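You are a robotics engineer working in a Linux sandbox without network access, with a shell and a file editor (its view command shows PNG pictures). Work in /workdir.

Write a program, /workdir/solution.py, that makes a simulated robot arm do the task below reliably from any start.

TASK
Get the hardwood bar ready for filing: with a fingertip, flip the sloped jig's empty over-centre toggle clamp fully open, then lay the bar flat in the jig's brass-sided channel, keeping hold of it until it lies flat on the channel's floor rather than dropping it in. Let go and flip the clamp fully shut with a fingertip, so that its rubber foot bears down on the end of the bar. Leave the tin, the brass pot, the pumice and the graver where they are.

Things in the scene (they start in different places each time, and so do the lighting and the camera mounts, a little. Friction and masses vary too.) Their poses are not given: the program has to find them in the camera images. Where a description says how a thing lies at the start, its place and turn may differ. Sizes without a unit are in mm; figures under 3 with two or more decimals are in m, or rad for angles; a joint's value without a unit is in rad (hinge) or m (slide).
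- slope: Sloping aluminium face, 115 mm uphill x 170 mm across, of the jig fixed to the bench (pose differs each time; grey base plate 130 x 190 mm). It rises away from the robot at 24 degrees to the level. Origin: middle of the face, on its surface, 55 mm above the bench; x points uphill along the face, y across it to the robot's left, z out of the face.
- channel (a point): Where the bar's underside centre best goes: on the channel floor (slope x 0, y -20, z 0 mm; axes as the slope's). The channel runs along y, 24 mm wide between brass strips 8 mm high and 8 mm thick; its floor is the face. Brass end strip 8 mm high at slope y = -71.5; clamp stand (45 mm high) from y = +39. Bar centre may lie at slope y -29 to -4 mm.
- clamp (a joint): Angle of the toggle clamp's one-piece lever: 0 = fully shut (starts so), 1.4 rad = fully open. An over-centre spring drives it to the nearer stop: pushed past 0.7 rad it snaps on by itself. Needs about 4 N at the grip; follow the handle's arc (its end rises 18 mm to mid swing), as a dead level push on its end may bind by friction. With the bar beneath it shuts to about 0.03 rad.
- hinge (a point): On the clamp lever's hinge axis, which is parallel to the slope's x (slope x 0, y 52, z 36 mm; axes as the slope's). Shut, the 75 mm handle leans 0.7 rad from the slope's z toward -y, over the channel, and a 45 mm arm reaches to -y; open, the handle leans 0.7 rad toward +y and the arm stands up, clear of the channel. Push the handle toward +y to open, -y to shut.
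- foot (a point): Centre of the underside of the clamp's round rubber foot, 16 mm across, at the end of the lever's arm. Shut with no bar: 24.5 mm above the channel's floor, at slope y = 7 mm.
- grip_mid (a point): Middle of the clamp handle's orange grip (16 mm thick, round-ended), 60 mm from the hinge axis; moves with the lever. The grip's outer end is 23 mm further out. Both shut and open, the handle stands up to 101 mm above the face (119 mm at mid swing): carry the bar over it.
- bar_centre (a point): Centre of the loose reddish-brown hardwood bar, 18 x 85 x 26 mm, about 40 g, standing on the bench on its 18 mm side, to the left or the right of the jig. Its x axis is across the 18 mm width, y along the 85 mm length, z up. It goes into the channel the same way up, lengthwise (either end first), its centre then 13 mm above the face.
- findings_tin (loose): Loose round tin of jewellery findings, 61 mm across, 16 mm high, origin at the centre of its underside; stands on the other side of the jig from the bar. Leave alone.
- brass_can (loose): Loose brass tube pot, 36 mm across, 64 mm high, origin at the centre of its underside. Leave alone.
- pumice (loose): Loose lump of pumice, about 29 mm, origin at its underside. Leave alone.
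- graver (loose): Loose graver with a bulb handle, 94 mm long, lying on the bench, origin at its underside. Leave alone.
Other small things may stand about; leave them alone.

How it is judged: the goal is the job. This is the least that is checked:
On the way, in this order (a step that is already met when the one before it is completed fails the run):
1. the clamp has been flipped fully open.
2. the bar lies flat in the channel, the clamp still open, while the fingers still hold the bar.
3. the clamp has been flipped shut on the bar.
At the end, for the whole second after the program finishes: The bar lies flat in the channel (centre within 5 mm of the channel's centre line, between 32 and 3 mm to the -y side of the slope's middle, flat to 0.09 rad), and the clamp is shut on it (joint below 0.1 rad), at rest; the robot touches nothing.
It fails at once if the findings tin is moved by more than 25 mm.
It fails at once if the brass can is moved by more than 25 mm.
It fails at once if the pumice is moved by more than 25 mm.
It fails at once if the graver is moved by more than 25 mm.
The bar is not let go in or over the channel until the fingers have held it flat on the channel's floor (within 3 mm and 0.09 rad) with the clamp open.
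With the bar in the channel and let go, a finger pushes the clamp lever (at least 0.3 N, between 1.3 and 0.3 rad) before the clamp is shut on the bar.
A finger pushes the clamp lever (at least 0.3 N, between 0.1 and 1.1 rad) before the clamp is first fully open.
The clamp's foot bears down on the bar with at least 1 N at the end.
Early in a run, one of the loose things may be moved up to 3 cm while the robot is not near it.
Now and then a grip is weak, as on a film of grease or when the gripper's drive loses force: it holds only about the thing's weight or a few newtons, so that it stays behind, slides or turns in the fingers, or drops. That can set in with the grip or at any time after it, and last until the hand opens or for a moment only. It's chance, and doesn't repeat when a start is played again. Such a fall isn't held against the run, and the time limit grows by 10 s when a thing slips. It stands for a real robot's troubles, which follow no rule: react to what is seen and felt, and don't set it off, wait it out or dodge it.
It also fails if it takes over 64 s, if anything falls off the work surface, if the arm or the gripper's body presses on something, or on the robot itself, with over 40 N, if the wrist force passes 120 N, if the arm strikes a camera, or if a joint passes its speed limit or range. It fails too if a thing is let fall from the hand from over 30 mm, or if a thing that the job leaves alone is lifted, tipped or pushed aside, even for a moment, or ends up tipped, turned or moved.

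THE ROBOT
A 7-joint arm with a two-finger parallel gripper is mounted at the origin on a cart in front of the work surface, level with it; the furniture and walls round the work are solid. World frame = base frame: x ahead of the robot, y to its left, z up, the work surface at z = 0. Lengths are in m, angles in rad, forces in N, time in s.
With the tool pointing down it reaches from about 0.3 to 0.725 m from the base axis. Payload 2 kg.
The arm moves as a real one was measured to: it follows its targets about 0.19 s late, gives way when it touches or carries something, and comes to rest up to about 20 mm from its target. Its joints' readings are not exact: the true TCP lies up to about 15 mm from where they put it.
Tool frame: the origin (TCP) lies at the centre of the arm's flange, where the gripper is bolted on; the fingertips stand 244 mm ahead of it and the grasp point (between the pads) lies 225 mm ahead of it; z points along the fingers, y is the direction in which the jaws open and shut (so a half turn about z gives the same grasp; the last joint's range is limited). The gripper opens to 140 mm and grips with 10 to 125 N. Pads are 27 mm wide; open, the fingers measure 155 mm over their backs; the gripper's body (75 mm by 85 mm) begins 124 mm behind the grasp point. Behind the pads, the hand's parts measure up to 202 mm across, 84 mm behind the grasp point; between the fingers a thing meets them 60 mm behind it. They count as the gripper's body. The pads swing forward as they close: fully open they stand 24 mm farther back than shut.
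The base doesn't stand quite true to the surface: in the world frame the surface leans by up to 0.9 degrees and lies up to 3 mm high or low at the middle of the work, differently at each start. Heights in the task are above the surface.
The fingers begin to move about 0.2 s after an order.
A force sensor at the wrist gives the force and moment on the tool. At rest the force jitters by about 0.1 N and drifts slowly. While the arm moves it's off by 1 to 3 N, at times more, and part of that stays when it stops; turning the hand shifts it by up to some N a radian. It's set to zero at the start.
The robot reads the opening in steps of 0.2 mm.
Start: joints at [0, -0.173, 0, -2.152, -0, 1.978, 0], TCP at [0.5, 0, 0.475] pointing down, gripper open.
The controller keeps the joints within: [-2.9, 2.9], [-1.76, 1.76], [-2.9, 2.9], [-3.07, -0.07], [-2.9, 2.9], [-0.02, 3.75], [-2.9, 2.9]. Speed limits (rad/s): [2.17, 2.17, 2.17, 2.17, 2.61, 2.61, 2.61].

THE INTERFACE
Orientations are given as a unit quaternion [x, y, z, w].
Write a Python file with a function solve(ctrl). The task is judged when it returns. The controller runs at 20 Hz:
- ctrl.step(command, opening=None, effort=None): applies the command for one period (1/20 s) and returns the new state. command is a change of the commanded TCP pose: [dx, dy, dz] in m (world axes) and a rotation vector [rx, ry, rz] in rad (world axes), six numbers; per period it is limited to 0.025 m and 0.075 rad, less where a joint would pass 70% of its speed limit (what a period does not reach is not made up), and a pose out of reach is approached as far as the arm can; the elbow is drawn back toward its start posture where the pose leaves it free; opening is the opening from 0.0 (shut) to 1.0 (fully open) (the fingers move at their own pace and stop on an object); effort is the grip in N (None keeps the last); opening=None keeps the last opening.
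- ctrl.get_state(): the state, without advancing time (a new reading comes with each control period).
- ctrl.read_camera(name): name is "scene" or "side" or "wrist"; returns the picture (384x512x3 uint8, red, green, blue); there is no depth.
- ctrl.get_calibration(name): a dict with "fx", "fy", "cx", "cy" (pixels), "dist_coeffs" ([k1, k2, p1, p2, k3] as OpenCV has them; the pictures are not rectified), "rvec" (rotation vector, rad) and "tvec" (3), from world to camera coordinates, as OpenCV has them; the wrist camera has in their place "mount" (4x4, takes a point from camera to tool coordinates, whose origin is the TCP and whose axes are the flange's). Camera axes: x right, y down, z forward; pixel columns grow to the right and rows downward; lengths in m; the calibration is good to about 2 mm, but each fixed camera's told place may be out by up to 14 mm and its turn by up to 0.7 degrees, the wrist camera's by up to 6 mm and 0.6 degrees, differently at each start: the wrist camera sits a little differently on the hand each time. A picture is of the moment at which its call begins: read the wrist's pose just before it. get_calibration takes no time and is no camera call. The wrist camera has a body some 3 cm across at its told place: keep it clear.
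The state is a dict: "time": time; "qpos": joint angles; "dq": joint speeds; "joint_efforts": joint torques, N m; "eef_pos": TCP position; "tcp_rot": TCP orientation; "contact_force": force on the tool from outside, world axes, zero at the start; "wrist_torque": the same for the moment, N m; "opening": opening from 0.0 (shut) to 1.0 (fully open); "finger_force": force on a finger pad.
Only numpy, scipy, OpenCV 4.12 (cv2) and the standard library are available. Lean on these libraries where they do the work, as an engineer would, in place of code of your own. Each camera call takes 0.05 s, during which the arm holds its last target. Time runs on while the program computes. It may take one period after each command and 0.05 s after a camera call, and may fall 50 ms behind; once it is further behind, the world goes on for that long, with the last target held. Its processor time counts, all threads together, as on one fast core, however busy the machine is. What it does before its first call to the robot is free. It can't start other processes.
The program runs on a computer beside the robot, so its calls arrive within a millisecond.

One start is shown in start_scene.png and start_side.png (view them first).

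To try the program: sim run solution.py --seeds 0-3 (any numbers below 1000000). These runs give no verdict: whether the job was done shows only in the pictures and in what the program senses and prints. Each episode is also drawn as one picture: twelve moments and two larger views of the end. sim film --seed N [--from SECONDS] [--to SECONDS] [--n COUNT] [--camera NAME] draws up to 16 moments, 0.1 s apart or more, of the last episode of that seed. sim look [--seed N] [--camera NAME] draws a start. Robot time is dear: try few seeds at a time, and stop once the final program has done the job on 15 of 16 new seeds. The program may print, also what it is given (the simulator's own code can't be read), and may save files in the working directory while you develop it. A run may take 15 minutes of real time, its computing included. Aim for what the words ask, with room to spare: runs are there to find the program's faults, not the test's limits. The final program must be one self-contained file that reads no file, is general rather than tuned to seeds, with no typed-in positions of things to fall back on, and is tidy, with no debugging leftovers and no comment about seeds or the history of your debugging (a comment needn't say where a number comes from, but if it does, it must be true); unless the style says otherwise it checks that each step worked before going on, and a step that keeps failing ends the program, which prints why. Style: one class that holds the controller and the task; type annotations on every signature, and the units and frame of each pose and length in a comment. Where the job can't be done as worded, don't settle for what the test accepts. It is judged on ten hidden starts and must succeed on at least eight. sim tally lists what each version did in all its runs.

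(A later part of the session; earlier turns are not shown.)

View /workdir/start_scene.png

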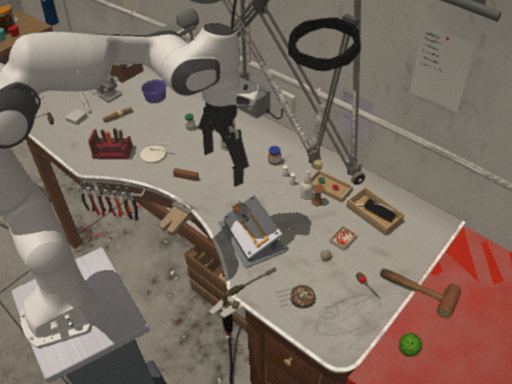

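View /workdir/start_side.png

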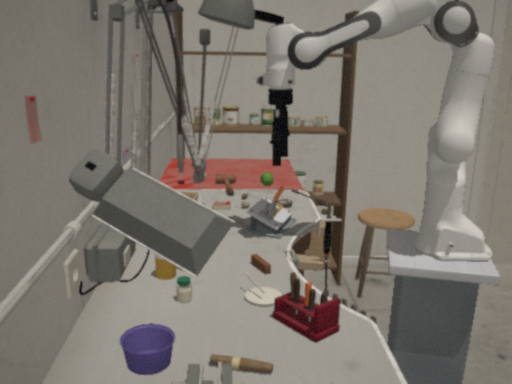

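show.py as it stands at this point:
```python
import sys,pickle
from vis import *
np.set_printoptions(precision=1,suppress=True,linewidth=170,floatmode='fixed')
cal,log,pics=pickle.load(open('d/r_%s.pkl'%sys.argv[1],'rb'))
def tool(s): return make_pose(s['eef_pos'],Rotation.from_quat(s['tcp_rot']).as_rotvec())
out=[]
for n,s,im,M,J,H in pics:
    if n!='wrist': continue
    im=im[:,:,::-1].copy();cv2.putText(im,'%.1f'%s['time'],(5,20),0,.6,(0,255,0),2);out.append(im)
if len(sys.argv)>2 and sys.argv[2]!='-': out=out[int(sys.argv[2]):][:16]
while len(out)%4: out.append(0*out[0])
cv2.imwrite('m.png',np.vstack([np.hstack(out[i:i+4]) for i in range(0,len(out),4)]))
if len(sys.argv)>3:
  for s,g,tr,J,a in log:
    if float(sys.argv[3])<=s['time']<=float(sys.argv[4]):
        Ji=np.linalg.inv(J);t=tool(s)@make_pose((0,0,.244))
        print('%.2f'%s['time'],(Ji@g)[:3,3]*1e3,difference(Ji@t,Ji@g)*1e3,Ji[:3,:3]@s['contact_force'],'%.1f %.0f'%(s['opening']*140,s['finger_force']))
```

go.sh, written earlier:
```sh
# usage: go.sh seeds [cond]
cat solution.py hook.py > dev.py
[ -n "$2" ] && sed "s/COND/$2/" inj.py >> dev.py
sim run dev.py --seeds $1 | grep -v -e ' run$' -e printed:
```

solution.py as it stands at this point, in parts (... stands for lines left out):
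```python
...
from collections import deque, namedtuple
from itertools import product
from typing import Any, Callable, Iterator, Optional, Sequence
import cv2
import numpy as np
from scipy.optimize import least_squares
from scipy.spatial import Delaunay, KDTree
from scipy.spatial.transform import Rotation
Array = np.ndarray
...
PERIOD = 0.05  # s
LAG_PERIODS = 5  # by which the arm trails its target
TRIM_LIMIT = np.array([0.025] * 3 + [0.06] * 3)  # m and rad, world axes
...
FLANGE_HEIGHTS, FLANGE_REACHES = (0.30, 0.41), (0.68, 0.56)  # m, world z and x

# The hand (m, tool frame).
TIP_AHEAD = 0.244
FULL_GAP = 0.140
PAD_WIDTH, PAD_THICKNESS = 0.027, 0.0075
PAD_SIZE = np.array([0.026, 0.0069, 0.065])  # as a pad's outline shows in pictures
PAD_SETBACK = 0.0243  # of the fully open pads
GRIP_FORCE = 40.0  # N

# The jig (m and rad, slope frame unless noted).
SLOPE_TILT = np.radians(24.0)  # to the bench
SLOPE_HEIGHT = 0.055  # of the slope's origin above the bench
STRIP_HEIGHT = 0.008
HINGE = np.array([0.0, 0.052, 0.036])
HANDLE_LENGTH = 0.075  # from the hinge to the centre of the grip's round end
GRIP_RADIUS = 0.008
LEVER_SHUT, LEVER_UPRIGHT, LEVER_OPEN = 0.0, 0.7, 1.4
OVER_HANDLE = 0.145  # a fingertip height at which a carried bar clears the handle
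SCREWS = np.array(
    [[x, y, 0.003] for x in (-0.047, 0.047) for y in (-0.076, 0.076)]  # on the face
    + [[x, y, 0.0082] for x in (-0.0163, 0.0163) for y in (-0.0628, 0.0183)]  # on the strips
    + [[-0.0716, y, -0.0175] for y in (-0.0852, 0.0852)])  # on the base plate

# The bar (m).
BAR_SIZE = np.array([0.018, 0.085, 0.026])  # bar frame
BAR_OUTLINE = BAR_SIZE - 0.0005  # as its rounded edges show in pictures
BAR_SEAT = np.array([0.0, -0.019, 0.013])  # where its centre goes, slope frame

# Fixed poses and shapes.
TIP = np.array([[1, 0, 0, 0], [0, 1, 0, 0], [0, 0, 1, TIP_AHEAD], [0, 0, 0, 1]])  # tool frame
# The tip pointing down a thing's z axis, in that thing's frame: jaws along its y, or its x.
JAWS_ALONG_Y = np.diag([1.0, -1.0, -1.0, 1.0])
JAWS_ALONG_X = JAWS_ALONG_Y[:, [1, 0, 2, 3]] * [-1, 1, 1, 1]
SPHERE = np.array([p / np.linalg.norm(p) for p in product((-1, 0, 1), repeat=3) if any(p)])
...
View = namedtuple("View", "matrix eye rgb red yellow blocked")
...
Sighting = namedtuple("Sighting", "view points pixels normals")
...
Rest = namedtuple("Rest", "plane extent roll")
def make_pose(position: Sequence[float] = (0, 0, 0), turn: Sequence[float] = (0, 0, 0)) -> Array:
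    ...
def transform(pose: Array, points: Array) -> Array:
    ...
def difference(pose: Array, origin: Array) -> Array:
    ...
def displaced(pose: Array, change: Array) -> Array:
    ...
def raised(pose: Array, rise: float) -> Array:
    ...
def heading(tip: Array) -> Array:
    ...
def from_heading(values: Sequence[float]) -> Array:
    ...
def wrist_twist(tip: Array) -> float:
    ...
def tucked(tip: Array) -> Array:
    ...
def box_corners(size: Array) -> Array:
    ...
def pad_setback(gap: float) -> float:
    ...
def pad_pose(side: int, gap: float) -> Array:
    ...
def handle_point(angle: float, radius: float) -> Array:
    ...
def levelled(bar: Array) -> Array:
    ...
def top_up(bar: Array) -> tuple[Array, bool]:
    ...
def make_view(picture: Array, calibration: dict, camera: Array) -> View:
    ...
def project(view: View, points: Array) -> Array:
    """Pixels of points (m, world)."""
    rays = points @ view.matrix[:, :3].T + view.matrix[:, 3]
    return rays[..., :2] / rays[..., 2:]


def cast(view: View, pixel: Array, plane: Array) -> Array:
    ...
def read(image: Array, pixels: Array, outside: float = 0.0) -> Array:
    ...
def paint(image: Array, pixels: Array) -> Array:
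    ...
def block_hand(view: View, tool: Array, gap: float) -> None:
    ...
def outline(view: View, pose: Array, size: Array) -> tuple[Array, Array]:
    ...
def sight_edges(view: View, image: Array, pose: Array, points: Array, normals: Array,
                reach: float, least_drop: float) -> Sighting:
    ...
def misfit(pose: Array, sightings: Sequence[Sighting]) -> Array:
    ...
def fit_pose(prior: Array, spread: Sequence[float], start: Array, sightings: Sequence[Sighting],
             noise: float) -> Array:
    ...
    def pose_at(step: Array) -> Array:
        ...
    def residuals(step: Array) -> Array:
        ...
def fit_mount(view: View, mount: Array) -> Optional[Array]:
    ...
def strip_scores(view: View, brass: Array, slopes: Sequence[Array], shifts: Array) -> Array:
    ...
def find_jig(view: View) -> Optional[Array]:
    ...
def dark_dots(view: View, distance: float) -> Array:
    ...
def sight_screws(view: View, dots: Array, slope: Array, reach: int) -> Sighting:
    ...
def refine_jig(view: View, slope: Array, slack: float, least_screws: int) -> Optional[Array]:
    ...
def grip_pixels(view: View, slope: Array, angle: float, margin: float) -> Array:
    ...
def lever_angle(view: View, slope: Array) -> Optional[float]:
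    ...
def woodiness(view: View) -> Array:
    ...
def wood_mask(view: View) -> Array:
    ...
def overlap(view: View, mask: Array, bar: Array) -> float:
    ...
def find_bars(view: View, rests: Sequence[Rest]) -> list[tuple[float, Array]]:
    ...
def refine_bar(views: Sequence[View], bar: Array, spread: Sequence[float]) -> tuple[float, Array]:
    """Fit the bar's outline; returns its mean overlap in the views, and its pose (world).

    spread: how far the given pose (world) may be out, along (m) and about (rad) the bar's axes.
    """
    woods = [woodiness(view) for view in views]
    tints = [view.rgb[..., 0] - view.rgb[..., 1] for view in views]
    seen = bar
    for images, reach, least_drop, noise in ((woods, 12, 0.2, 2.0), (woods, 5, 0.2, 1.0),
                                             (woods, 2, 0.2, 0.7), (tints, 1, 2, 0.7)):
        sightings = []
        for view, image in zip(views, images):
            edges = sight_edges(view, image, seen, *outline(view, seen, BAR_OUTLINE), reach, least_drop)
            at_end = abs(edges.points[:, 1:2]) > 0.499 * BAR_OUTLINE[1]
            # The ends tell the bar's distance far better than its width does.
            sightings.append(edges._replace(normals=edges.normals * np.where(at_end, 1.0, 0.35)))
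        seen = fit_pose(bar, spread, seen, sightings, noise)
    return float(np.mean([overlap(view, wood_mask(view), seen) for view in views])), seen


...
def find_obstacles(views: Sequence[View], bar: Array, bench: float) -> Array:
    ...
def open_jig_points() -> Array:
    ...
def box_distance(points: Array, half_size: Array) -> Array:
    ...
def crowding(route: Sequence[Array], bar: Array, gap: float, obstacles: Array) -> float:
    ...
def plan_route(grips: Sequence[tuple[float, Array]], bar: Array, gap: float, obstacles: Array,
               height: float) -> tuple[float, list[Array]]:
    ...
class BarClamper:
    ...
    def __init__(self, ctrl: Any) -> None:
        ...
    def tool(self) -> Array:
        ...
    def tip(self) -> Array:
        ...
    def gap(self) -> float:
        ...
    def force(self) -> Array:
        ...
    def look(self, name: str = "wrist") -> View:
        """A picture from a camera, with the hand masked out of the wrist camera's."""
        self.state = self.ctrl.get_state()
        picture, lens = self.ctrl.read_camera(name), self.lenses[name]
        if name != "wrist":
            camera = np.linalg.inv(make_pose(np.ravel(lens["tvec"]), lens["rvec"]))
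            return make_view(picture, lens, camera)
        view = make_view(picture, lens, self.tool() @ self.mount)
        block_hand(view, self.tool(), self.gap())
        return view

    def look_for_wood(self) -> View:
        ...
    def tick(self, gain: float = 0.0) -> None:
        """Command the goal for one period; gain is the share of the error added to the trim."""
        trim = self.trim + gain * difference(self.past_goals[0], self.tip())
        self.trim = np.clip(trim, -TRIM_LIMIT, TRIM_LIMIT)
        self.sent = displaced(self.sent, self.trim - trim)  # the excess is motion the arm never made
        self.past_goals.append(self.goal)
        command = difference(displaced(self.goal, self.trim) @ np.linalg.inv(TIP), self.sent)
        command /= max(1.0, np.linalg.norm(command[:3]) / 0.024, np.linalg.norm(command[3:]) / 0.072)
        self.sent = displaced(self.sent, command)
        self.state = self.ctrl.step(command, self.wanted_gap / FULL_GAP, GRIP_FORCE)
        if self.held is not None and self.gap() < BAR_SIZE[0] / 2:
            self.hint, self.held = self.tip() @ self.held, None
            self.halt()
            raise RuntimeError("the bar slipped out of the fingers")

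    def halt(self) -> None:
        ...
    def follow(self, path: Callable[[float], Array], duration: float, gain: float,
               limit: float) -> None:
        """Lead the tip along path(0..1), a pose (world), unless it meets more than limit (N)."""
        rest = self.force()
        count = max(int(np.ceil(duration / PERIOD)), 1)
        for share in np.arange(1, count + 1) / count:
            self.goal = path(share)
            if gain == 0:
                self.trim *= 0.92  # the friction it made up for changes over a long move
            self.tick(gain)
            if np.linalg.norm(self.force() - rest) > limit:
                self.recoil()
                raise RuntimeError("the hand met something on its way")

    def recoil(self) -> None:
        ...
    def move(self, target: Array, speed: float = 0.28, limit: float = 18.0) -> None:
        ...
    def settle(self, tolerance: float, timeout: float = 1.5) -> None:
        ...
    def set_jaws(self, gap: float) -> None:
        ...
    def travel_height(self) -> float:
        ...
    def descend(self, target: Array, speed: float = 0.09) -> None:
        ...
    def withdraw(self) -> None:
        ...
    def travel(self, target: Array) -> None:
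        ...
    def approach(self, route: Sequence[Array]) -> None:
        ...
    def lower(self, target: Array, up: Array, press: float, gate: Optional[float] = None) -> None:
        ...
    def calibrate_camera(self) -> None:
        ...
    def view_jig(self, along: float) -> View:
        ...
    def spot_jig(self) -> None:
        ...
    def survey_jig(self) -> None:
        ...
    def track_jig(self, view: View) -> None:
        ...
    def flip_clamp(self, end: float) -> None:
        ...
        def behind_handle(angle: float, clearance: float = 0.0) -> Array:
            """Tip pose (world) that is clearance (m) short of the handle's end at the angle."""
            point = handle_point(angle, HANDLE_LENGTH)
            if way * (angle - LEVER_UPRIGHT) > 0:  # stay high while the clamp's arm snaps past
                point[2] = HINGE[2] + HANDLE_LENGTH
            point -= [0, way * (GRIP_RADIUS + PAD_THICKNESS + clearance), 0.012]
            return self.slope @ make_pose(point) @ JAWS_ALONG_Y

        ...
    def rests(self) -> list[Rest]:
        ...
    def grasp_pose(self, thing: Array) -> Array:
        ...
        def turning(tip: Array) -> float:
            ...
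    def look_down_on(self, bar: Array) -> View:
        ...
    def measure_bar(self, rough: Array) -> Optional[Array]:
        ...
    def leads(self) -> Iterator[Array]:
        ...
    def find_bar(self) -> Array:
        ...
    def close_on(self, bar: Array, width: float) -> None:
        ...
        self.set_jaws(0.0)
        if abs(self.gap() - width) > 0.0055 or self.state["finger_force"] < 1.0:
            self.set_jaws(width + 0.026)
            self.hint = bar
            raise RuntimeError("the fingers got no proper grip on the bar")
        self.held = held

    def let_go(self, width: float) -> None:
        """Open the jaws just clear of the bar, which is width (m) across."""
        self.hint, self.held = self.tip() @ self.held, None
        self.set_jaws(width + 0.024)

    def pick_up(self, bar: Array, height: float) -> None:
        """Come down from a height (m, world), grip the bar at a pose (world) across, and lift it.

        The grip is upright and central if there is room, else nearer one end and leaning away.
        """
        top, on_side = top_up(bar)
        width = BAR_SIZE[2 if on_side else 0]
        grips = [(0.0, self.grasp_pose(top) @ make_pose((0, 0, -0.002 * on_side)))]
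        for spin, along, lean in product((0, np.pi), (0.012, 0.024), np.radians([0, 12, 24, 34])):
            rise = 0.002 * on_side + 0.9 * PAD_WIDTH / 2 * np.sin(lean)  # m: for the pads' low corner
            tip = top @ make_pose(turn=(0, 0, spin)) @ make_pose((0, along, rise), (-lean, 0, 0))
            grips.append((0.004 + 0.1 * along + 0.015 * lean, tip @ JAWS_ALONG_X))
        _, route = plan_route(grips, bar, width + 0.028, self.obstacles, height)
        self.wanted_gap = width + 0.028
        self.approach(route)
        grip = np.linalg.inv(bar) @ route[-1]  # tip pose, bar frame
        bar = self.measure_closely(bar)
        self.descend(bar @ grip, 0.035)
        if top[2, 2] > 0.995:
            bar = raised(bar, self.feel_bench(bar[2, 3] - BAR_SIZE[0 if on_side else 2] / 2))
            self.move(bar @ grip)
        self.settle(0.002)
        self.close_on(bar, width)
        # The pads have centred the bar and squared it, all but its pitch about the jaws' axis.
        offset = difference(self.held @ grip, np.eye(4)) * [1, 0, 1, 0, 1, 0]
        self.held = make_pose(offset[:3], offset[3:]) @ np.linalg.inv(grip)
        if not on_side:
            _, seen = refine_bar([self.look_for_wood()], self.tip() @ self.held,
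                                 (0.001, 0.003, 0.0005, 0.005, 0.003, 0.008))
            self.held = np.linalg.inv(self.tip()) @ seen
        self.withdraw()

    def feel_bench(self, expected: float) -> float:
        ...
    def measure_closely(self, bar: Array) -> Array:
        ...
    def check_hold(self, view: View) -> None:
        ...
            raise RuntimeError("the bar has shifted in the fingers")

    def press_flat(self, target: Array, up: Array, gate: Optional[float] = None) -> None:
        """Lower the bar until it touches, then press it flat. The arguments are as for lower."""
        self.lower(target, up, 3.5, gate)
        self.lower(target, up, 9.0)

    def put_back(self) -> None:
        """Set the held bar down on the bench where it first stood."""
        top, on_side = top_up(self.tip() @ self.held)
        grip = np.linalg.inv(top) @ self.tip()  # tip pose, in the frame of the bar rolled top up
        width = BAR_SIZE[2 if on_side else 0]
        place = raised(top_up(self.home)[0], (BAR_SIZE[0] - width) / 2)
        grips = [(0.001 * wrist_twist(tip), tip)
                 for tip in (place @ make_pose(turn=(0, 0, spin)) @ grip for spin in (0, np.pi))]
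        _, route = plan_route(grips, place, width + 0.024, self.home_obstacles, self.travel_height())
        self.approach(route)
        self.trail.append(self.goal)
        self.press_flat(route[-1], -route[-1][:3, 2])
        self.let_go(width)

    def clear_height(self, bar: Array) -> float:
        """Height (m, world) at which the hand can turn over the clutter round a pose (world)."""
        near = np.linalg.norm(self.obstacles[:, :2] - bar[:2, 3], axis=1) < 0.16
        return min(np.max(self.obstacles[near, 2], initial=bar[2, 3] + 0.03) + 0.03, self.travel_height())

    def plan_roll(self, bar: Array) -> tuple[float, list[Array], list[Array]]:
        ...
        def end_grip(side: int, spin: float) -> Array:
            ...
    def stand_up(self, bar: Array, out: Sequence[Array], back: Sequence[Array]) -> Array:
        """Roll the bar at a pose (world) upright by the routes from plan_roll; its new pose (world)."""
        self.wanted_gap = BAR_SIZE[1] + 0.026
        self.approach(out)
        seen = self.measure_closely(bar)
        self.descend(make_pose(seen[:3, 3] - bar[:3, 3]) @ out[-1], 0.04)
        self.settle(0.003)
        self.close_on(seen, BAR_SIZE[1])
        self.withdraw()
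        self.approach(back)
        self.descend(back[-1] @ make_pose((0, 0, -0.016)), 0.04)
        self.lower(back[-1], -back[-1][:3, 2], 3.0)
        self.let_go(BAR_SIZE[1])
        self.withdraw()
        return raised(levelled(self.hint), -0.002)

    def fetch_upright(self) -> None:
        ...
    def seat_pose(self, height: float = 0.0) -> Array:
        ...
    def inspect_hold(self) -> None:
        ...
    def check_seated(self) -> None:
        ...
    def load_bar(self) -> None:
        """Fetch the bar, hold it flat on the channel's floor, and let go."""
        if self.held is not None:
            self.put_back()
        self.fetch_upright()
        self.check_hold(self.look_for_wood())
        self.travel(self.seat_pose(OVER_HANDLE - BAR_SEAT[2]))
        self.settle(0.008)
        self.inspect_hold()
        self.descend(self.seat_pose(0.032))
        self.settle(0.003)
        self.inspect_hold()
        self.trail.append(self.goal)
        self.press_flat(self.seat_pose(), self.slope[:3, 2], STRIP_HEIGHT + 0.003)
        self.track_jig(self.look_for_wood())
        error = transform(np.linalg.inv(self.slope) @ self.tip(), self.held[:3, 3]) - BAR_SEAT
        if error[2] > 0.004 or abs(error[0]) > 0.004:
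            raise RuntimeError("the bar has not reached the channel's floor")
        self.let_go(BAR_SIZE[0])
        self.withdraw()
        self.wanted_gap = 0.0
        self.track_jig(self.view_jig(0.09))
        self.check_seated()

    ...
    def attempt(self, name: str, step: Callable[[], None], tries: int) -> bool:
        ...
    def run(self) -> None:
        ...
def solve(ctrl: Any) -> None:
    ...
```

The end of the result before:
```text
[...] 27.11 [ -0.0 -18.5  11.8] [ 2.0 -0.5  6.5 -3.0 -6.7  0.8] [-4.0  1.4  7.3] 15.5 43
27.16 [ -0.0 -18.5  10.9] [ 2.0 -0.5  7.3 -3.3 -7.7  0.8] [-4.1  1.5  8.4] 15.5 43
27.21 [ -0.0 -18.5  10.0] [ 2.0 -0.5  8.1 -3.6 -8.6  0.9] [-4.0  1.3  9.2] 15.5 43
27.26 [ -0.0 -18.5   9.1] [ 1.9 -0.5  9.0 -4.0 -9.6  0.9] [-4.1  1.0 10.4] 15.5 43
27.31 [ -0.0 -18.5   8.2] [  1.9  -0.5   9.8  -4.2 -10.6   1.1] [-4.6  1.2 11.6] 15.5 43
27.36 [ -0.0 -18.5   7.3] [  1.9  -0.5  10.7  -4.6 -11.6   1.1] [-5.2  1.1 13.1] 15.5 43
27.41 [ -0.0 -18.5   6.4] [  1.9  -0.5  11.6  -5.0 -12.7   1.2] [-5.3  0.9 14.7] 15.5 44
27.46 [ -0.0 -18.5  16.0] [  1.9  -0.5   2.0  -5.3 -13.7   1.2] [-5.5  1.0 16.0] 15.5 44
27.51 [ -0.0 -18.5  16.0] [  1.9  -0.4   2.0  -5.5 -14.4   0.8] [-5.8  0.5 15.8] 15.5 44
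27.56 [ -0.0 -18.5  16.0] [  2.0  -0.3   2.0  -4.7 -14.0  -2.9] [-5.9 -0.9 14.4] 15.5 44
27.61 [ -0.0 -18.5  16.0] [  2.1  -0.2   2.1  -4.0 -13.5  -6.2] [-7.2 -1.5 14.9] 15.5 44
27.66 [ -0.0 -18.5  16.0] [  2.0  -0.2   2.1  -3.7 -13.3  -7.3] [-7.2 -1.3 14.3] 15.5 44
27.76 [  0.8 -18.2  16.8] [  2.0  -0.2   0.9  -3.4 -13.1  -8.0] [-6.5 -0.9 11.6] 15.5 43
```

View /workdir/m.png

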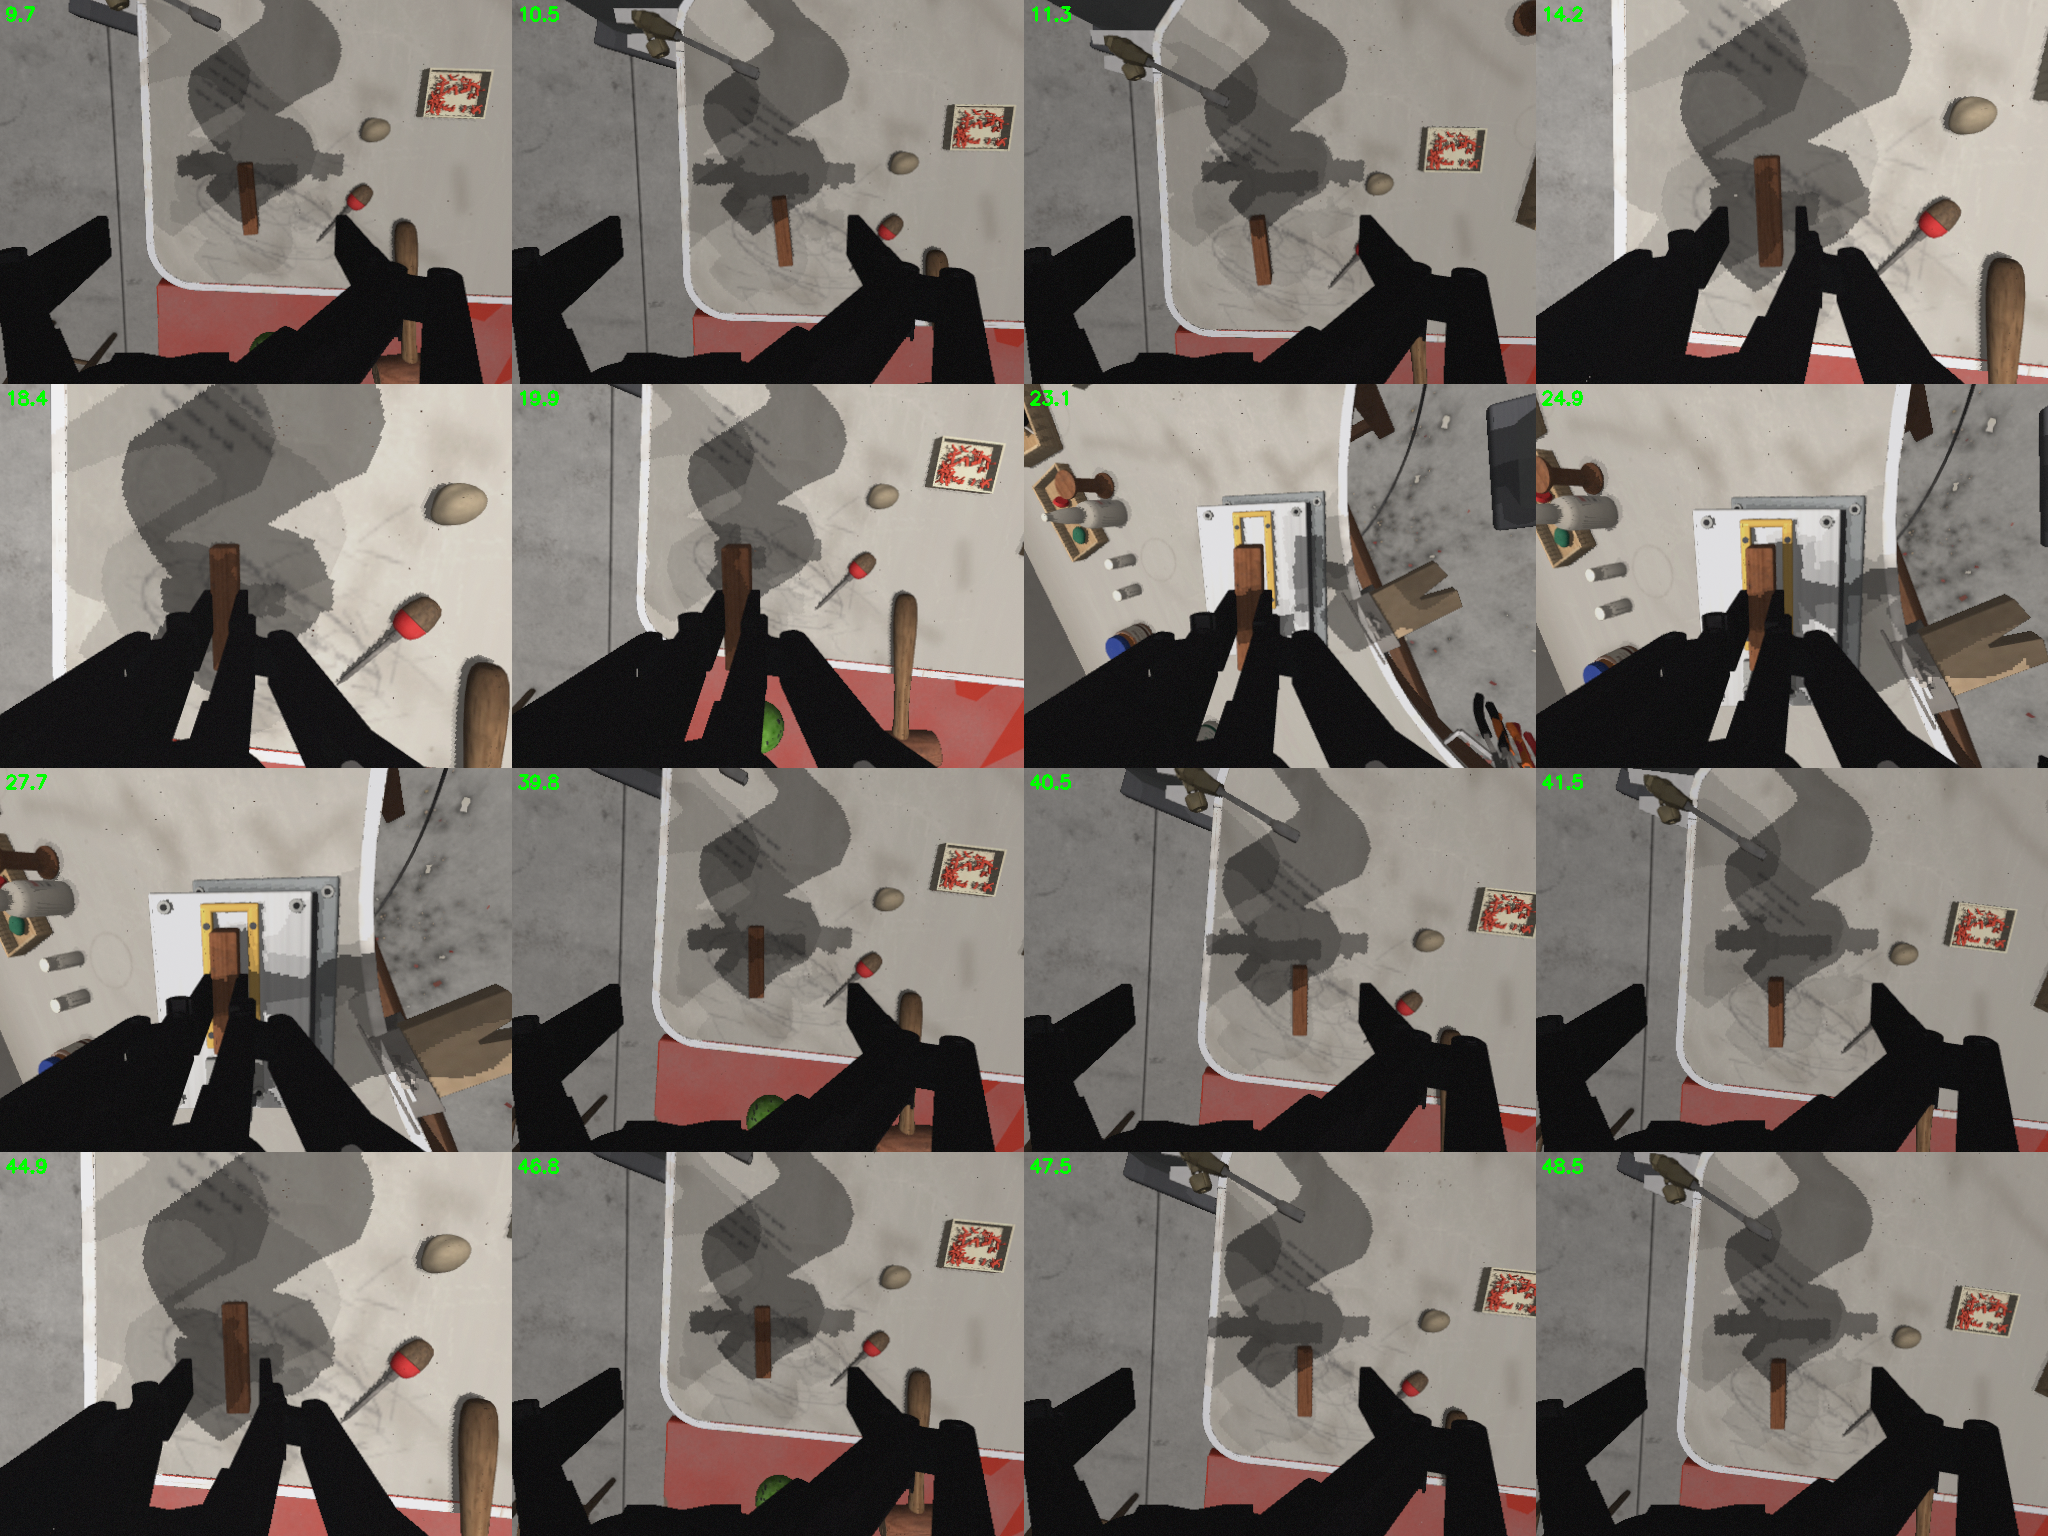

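```bash
cd /workdir && cp solution.py old10.py && cat > p.py <<'EOF'
s=open('solution.py').read()
def rep(a,b,n=1):
    global s
    assert s.count(a)==n,(a,s.count(a)); s=s.replace(a,b)
def between(a,b,new):
    global s
    i=s.index(a); j=s.index(b,i); s=s[:i]+new+s[j:]
rep('''GRIP_FORCE = 40.0  # N
''','''DEPTH_BIAS = 0.0044  # by which the fingertips meet things sooner than the wrist camera foretells
GRIP_FORCE = 40.0  # N
''')
rep('''BAR_OUTLINE = BAR_SIZE - 0.0005  # as its rounded edges show in pictures
''','')
s=s.replace('BAR_OUTLINE','BAR_SIZE')
rep('''    """Pixels of points (m, world)."""''','''    """Pixels of points (m, world); those behind the camera land far outside the picture."""''')
rep('return rays[..., :2] / rays[..., 2:]','return rays[..., :2] / np.maximum(rays[..., 2:], 0.01)')
rep('''        view = make_view(picture, lens, self.tool() @ self.mount)
        block_hand(view, self.tool(), self.gap())
''','''        tool = self.tool() @ make_pose((0, 0, -DEPTH_BIAS))
        view = make_view(picture, lens, tool @ self.mount)
        block_hand(view, tool, self.gap())
''')
rep('clearance), 0.012]','clearance), 0.016]')
rep('''            if np.linalg.norm(self.force() - rest) > limit:''','''            if min(np.linalg.norm(self.force() - rest), np.linalg.norm(self.force())) > limit:''')
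between('    def let_go(','    def pick_up(','''    def let_go(self) -> None:
        """Open the jaws just clear of the bar."""
        self.hint, self.held = self.tip() @ self.held, None
        self.set_jaws(self.gap() + 0.026)

''')
rep('self.let_go(BAR_SIZE[1])','self.let_go()'); rep('self.let_go(BAR_SIZE[0])','self.let_go()')
rep('''        grip = np.linalg.inv(bar) @ route[-1]  # tip pose, bar frame
        bar = self.measure_closely(bar)
''','''        self.grasp(bar, np.linalg.inv(bar) @ route[-1])

    def grasp(self, bar: Array, grip: Array) -> None:
        """From just above the bar at a pose (world), take it at a tip pose (bar frame) and lift."""
        top, on_side = top_up(bar)
        width, height = BAR_SIZE[[2, 0] if on_side else [0, 2]]
        bar = self.measure_closely(bar)
''')
rep("self.feel_bench(bar[2, 3] - BAR_SIZE[0 if on_side else 2] / 2)","self.feel_bench(bar[2, 3] - height / 2)")
rep('''        self.lower(target, up, 9.0)
''','''        trim = self.trim
        self.lower(target, up, 9.0)
        self.trim = trim  # eases the pressure again
''')
between('    def put_back(','    def clear_height(','''    def put_back(self) -> tuple[Array, Array]:
        """Set the held bar down where it first stood; its pose (world) and the tip's (bar frame)."""
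        top, on_side = top_up(self.tip() @ self.held)
        grip = np.linalg.inv(top) @ self.tip()  # tip pose, in the frame of the bar rolled top up
        place = raised(top_up(self.home)[0], on_side * (BAR_SIZE[0] - BAR_SIZE[2]) / 2)
        grips = [(0.001 * abs(heading(tip)[5] - heading(self.goal)[5]), tip)
                 for tip in (place @ make_pose(turn=(0, 0, spin)) @ grip for spin in (0, np.pi))]
        _, route = plan_route(grips, place, self.gap() + 0.026, self.home_obstacles,
                              self.travel_height())
        self.approach(route)
        self.trail.append(self.goal)
        self.press_flat(route[-1], -route[-1][:3, 2])
        self.let_go()
        return route[-1] @ np.linalg.inv(grip), grip

    def regrip(self) -> None:
        """Set the held bar down so that it settles, and end with it gripped the right way up."""
        upright = self.gap() < BAR_SIZE[0] + 0.002
        bar, grip = self.put_back()
        if upright:
            self.move(self.trail.pop(), 0.15)
            self.settle(0.004)
            self.grasp(bar, grip)
        else:
            self.fetch_upright()

''')
rep('''        if self.held is not None:
            self.put_back()
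        self.fetch_upright()
        self.check_hold''','''        if self.held is None:
            self.fetch_upright()
        else:
            self.regrip()
        self.check_hold''')
rep('if error[2] > 0.004 or','if error[2] > 0.0035 or')
open('solution.py','w').write(s)
EOF
python3 p.py && sh go.sh 5,7,10
```

```text
seed 5: ran (36.15 s, 0.9 s of it while the program computed)
  peaks (forces smoothed over 0.04 s; joint_speed as a share of its limit): {'wrist_N': 13.48, 'joint_speed': 0.58}
    The bar is clamped in the channel.
    saved 5214 ['7.0 lever 1.45', '10.1 plan cost 0.0 crowd 0.0 n=699 legs 3 tip in bar [ 0.0  0.0 -0.0] tilt 0 twist 0.5', '15.8 lowered [ 0.1  0.1 12.8 -1.2 -0.2  1.0]', '15.8 felt 2.1', '24.4 lowered [-0.1  1.6 -2.2 -2.9  0.1  0.7]', '25.3 lowered [ 0.1  1.9 -1.6 -4.4  1.3  1.1]', '34.8 lever -0.0']
seed 7: ran (37.79 s, 0.09 s of it while the program computed)
  peaks (forces smoothed over 0.04 s; joint_speed as a share of its limit): {'wrist_N': 16.33, 'joint_speed': 0.55}
    The bar is clamped in the channel.
    saved 1424 ['6.8 lever 1.425', '10.6 plan cost 0.0 crowd 0.0 n=465 legs 3 tip in bar [0.0 0.0 0.0] tilt 0 twist 0.6', '15.7 lowered [ 0.2 -0.1 15.3  0.5  0.7 -0.9]', '15.7 felt -0.4', '26.3 lowered [-0.5  2.4 -0.8 -5.8 -2.5  1.5]', '27.1 lowered [ -0.2   2.4  -0.4 -13.4  -3.8   8.3]', '36.4 lever -0.025']
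seed 10: ran (38.75 s, 1.15 s of it while the program computed)
  peaks (forces smoothed over 0.04 s; joint_speed as a share of its limit): {'wrist_N': 13.7, 'joint_speed': 0.46}
    The bar is clamped in the channel.
    saved 6471 ['7.0 lever 1.45', '9.9 plan cost 14.3 crowd 3.2 n=1467 legs 4 tip in bar [ -0.0 -24.0   2.5] tilt 12 twist 0.0', '17.1 lowered [-1.2 -0.1 15.7 -2.6  0.7  2.2]', '17.1 felt -0.7', '26.8 lowered [ 0.9 -1.7 -0.7  3.3 -2.4 -0.5]', '27.6 lowered [-0.1 -3.1 -0.2 10.6 -5.1 -3.5]', '37.3 lever -0.025']
seed 5 drawn, picture: /workdir/pics/film_30_5.png
seed 7 drawn, picture: /workdir/pics/film_30_7.png
seed 10 drawn, picture: /workdir/pics/film_30_10.png
```

View /workdir/pics/film_30_10.png

```bash
cd /workdir && cat d/l_6471.txt; python3 show.py 6471 - 25.8 29
```

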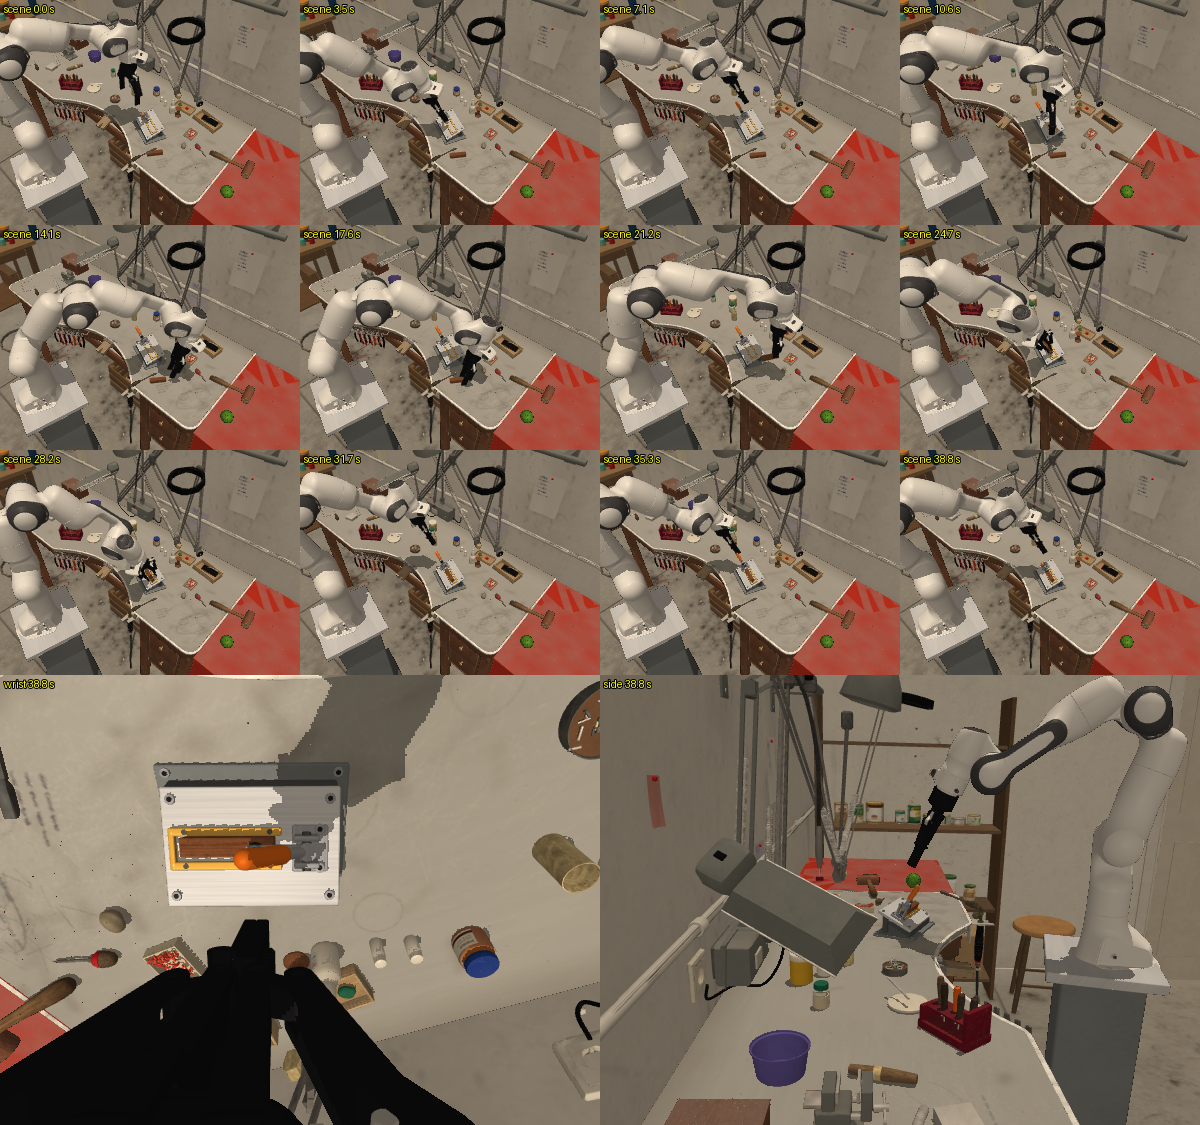

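```text
1.2 jig 0.009 [-1.6  3.1 12.3  5.4  3.0 15.1]
1.2 > flip_clamp
7.0 jig 0.003 [-0.1  0.3  0.5  0.6 -0.0 -0.7]
7.0 lever 1.45
7.0 > find_bar
9.9 bar 0.93 [ 513.4 -258.8   19.8] [-0.7 -1.7 -4.2  0.0  0.5 51.1]
9.9 > pick_up
9.9 plan cost 14.3 crowd 3.2 n=1467 legs 4 tip in bar [ -0.0 -24.0   2.5] tilt 12 twist 0.0
14.8 bar 0.93 [ 512.1 -255.5   22.6] [ 2.3  2.7  2.8 -0.0  0.4 19.7]
15.8 > lower
17.1 lowered [-1.2 -0.1 15.7 -2.6  0.7  2.2]
17.1 felt -0.7
18.6 > close_on
19.0 gap 15.3 42
19.0 bar 0.95 [ 512.3 -256.0   23.9] [-0.3 -0.6  0.2 -0.4  0.6  2.8]
21.0 bar 0.94 [ 564.4 -272.0  181.1] [  0.2  -0.3   0.6 -57.9   1.8   1.7]
22.8 jig 0.003 [-3.6 -3.3 -1.6  0.4  1.2  3.2]
22.8 bar 0.93 [516.8 -80.4 192.6] [ -0.1  -0.3   0.6 -51.6   2.4   1.6]
24.6 jig 0.003 [0.7 2.2 1.7 1.6 1.0 1.6]
24.6 bar 0.94 [556.4 -87.5 100.8] [ -0.6   0.2  -3.1 -71.3   1.7   0.2]
24.6 > lower
26.8 lowered [ 0.9 -1.7 -0.7  3.3 -2.4 -0.5]
26.8 > lower
27.6 lowered [-0.1 -3.1 -0.2 10.6 -5.1 -3.5]
27.6 jig 0.003 [-0.1  0.1  1.3  2.0 -0.0 -1.4]
27.6 > let_go
31.0 jig 0.003 [ 2.6  0.7 -0.8 -0.6 -1.4 -5.1]
31.1 bar 0.87 [569.5 -88.2  75.9] [ -2.9  -0.7  -1.2   3.4 -15.7  14.4]
31.1 > flip_clamp
37.3 jig 0.003 [ 0.4  0.4 -0.1 -0.4 -0.8  1.0]
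37.3 lever -0.025
37.4 bar 0.83 [570.3 -88.2  77.2] [ -2.1  -1.0  -0.2   3.4 -18.5 -10.8]
25.80 [  0.2 -43.3  24.7] [ 0.1 -0.3  3.6  0.9  0.3 -0.1] [ 0.6  0.4 -0.2] 15.3 42
25.85 [  0.2 -43.3  23.8] [ 0.1 -0.3  3.6  0.9  0.3 -0.2] [ 1.0  1.0 -0.4] 15.3 42
25.90 [  0.2 -43.3  22.9] [ 0.1 -0.4  3.6  0.9  0.2 -0.2] [ 0.7  0.7 -0.5] 15.3 42
25.95 [  0.2 -43.3  22.0] [ 0.1 -0.5  3.7  0.9  0.2 -0.3] [ 0.8  0.8 -0.3] 15.3 42
26.00 [  0.2 -43.3  21.1] [ 0.1 -0.6  3.7  0.8  0.2 -0.3] [ 1.0  0.9 -0.2] 15.3 42
26.05 [  0.2 -43.3  20.2] [ 0.1 -0.6  3.7  0.8  0.2 -0.4] [ 0.6  1.0 -0.3] 15.3 42
26.10 [  0.2 -43.3  19.3] [ 0.1 -0.7  3.7  0.8  0.2 -0.4] [ 0.8  0.7 -0.6] 15.3 42
26.15 [  0.2 -43.3  18.4] [ 0.1 -0.8  3.7  0.8  0.2 -0.5] [ 1.1  0.7 -0.6] 15.3 42
26.20 [  0.2 -43.3  17.5] [ 0.1 -0.9  3.8  0.7  0.3 -0.5] [ 1.1  0.8 -0.6] 15.3 42
26.25 [  0.2 -43.3  16.6] [ 0.1 -0.9  3.8  0.7  0.3 -0.5] [ 0.8  0.5 -0.5] 15.3 42
26.30 [  0.2 -43.3  15.7] [ 0.0 -1.0  3.8  0.7  0.3 -0.6] [ 1.0  0.5 -0.6] 15.3 42
26.35 [  0.2 -43.3  14.8] [ 0.0 -1.1  3.8  0.7  0.3 -0.6] [ 0.9  0.5 -0.6] 15.3 42
26.40 [  0.2 -43.3  13.9] [ 0.0 -1.2  3.8  0.6  0.3 -0.6] [ 0.9  0.6 -0.5] 15.3 42
26.45 [  0.2 -43.3  13.0] [-0.0 -1.3  3.8  0.6  0.4 -0.6] [0.4 0.5 0.5] 15.3 42
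26.50 [  0.2 -43.3  12.1] [ 0.2 -1.3  4.2  0.9 -0.1 -0.7] [-1.2 -0.2  8.9] 15.3 43
26.55 [  0.2 -43.3  14.3] [ 0.9 -1.2  2.2  1.7 -1.7 -0.7] [0.9 0.7 2.2] 15.3 42
26.60 [  0.2 -43.3  14.3] [ 1.4 -1.1  2.2  2.3 -2.8 -0.6] [0.8 0.6 1.8] 15.3 42
26.65 [  0.2 -43.3  14.3] [ 1.6 -1.1  2.2  2.4 -3.1 -0.3] [0.6 0.6 2.0] 15.3 42
26.70 [  0.2 -43.3  14.3] [ 1.7 -1.0  2.2  2.4 -3.3 -0.2] [0.6 0.2 1.8] 15.3 42
26.75 [  0.2 -43.3  14.3] [ 1.7 -1.0  2.2  2.4 -3.3 -0.2] [0.4 0.7 1.6] 15.3 42
26.80 [  0.2 -43.3  13.4] [ 1.8 -1.0  3.1  2.4 -3.4 -0.1] [0.6 0.5 1.5] 15.3 42
26.85 [  0.2 -43.3  12.5] [ 1.8 -1.0  4.0  2.5 -3.4 -0.1] [0.4 0.4 1.5] 15.3 42
26.90 [  0.2 -43.3  11.6] [ 1.8 -1.0  4.9  2.3 -3.4 -0.1] [0.5 0.2 1.9] 15.3 42
26.95 [  0.2 -43.3  10.7] [ 1.8 -0.9  5.7  2.3 -3.6 -0.4] [0.5 0.0 2.8] 15.3 42
27.00 [  0.2 -43.3   9.8] [ 2.0 -0.7  6.5  2.4 -4.3 -0.6] [0.1 0.2 3.9] 15.3 43
27.05 [  0.2 -43.3   8.9] [ 2.3 -0.6  7.4  2.7 -5.1 -0.9] [-0.2 -0.2  5.3] 15.3 43
27.10 [  0.2 -43.3   8.0] [ 2.5 -0.4  8.3  2.9 -6.2 -1.0] [-0.2 -0.4  5.4] 15.3 43
27.15 [  0.2 -43.3   7.1] [ 2.8 -0.2  9.1  3.1 -7.2 -1.0] [-0.1 -0.4  6.9] 15.3 43
27.20 [  0.2 -43.3   6.2] [ 3.0 -0.1 10.0  3.3 -8.3 -0.8] [-1.2 -0.8  9.2] 15.3 43
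27.25 [  0.2 -43.3   5.3] [ 3.0 -0.1 10.9  3.7 -9.1 -0.1] [-1.5 -0.9  9.8] 15.3 43
27.30 [  0.2 -43.3   4.4] [ 3.1 -0.0 11.8  4.2 -9.8  0.3] [-2.0 -1.2 11.5] 15.3 43
27.35 [  0.2 -43.3  14.1] [  3.1  -0.0   2.0   4.8 -10.5   0.7] [-2.3 -1.3 12.8] 15.3 43
27.40 [  0.2 -43.3  14.1] [  3.1   0.0   2.0   5.1 -11.1   1.3] [-2.4 -1.1 12.9] 15.3 43
27.45 [  0.2 -43.3  14.1] [  3.1  -0.0   2.0   5.1 -11.1   1.3] [-2.2 -1.2 12.2] 15.3 43
27.50 [  0.2 -43.3  14.1] [  3.1  -0.0   2.0   5.1 -11.1   1.3] [-2.4 -1.2 12.2] 15.3 43
27.55 [  0.2 -43.3  14.1] [  3.1   0.0   2.0   5.1 -11.1   1.3] [-2.2 -1.2 12.3] 15.3 43
27.65 [  0.4 -43.3  12.9] [  3.1  -0.0   2.0   5.1 -11.1   1.3] [-2.1 -1.1 12.3] 15.3 43
27.70 [  0.4 -43.3  12.9] [  3.1  -0.0   2.0   5.1 -11.2   1.3] [-2.3 -1.3 10.8] 15.3 43
27.75 [  0.4 -43.3  12.9] [  3.2  -0.0   2.0   5.1 -11.2   1.3] [-1.9 -1.1  9.0] 15.3 43
27.80 [  0.4 -43.3  12.9] [  3.2  -0.0   2.0   5.1 -11.2   1.3] [-1.8 -1.2  9.2] 15.3 43
27.85 [  0.4 -43.3  12.9] [  3.0   0.3   1.8   5.2 -10.8   1.8] [ 0.8  0.5 -0.2] 25.3 0
27.90 [  0.4 -43.3  12.9] [  2.7   0.8   1.4   5.4 -10.2   2.7] [ 0.6  0.7 -0.1] 37.6 0
27.95 [  0.4 -43.3  12.9] [ 2.5  1.4  1.0  5.6 -9.6  3.6] [ 0.8  0.7 -0.5] 41.3 0
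28.00 [  0.4 -43.4  14.3] [ 2.4  1.9 -0.7  5.7 -9.2  4.5] [ 0.8  0.9 -0.3] 41.3 0
28.05 [  0.3 -43.6  17.9] [ 2.4  2.4 -4.6  5.9 -8.8  5.2] [ 1.1  0.8 -0.4] 41.3 0
28.10 [  0.1 -44.0  23.1] [ 2.5  2.9 -9.8  6.3 -8.6  5.8] [ 0.9  0.9 -0.4] 41.3 0
28.15 [ -0.0 -44.3  29.0] [  2.8   3.2 -15.6   6.4  -8.6   6.8] [ 0.9  0.4 -0.3] 41.3 0
28.20 [ -0.2 -44.7  34.9] [  3.1   3.4 -21.4   5.5  -8.6  12.0] [ 0.6  0.7 -0.2] 41.3 0
28.25 [ -0.3 -45.1  40.1] [  3.8   3.1 -26.0   3.1  -8.5  17.1] [ 0.7  1.0 -0.6] 41.3 0
28.30 [ -0.4 -45.3  43.7] [  5.3   2.2 -28.1  -0.7  -9.3  20.1] [ 0.1  0.6 -1.1] 41.3 0
28.35 [ -0.5 -45.4  45.1] [  7.9   0.9 -26.8  -5.1 -11.9  21.0] [ 0.5  0.6 -1.4] 41.3 0
28.40 [ -0.4 -45.3  46.4] [ 11.0  -0.5 -24.7  -9.5 -16.1  20.5] [ 0.8  1.3 -0.9] 41.3 0
28.45 [ -0.3 -45.2  50.0] [ 13.6  -1.5 -24.6 -12.2 -20.3  19.1] [ 1.5  0.4 -0.1] 41.3 0
28.50 [ -0.1 -45.0  55.7] [ 15.3  -2.1 -26.4 -13.1 -23.7  17.8] [ 1.7  0.8 -0.5] 41.3 0
28.55 [  0.1 -44.7  62.9] [ 15.9  -2.4 -30.0 -13.1 -25.1  17.2] [ 1.5  0.8 -0.4] 41.3 0
28.60 [  0.4 -44.4  71.4] [ 15.7  -2.6 -34.7 -12.8 -24.5  17.0] [ 1.0  0.3 -1.3] 41.3 0
28.65 [  0.7 -44.1  80.9] [ 15.1  -2.7 -39.7 -12.0 -22.3  17.0] [ 0.5  0.9 -1.6] 41.3 0
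28.70 [  1.0 -43.7  90.8] [ 14.3  -2.7 -44.1 -10.9 -19.3  17.0] [ 0.5  0.7 -1.6] 41.3 0
28.75 [  1.3 -43.4 101.0] [ 13.7  -2.6 -47.4  -9.2 -16.2  16.5] [ 0.4 -0.1 -1.1] 41.3 0
28.80 [  1.6 -43.0 110.9] [ 13.3  -2.4 -49.2  -7.0 -13.7  15.8] [ 1.2  0.5 -1.8] 41.3 0
28.85 [  1.9 -42.6 120.4] [ 13.2  -2.2 -49.1  -4.3 -11.8  14.7] [ 1.1  0.2 -1.7] 41.3 0
28.90 [  2.2 -42.3 128.9] [ 13.3  -1.9 -47.1  -1.3 -10.8  13.3] [ 1.8  0.8 -0.7] 41.3 0
28.95 [  2.4 -42.1 136.1] [ 13.4  -1.6 -43.2   1.9 -10.6  11.8] [ 0.8  0.6 -0.4] 41.3 0
29.00 [  2.6 -41.9 141.8] [ 13.4  -1.2 -37.4   4.8 -11.2  10.3] [ 1.6  0.8 -0.3] 41.3 0
```

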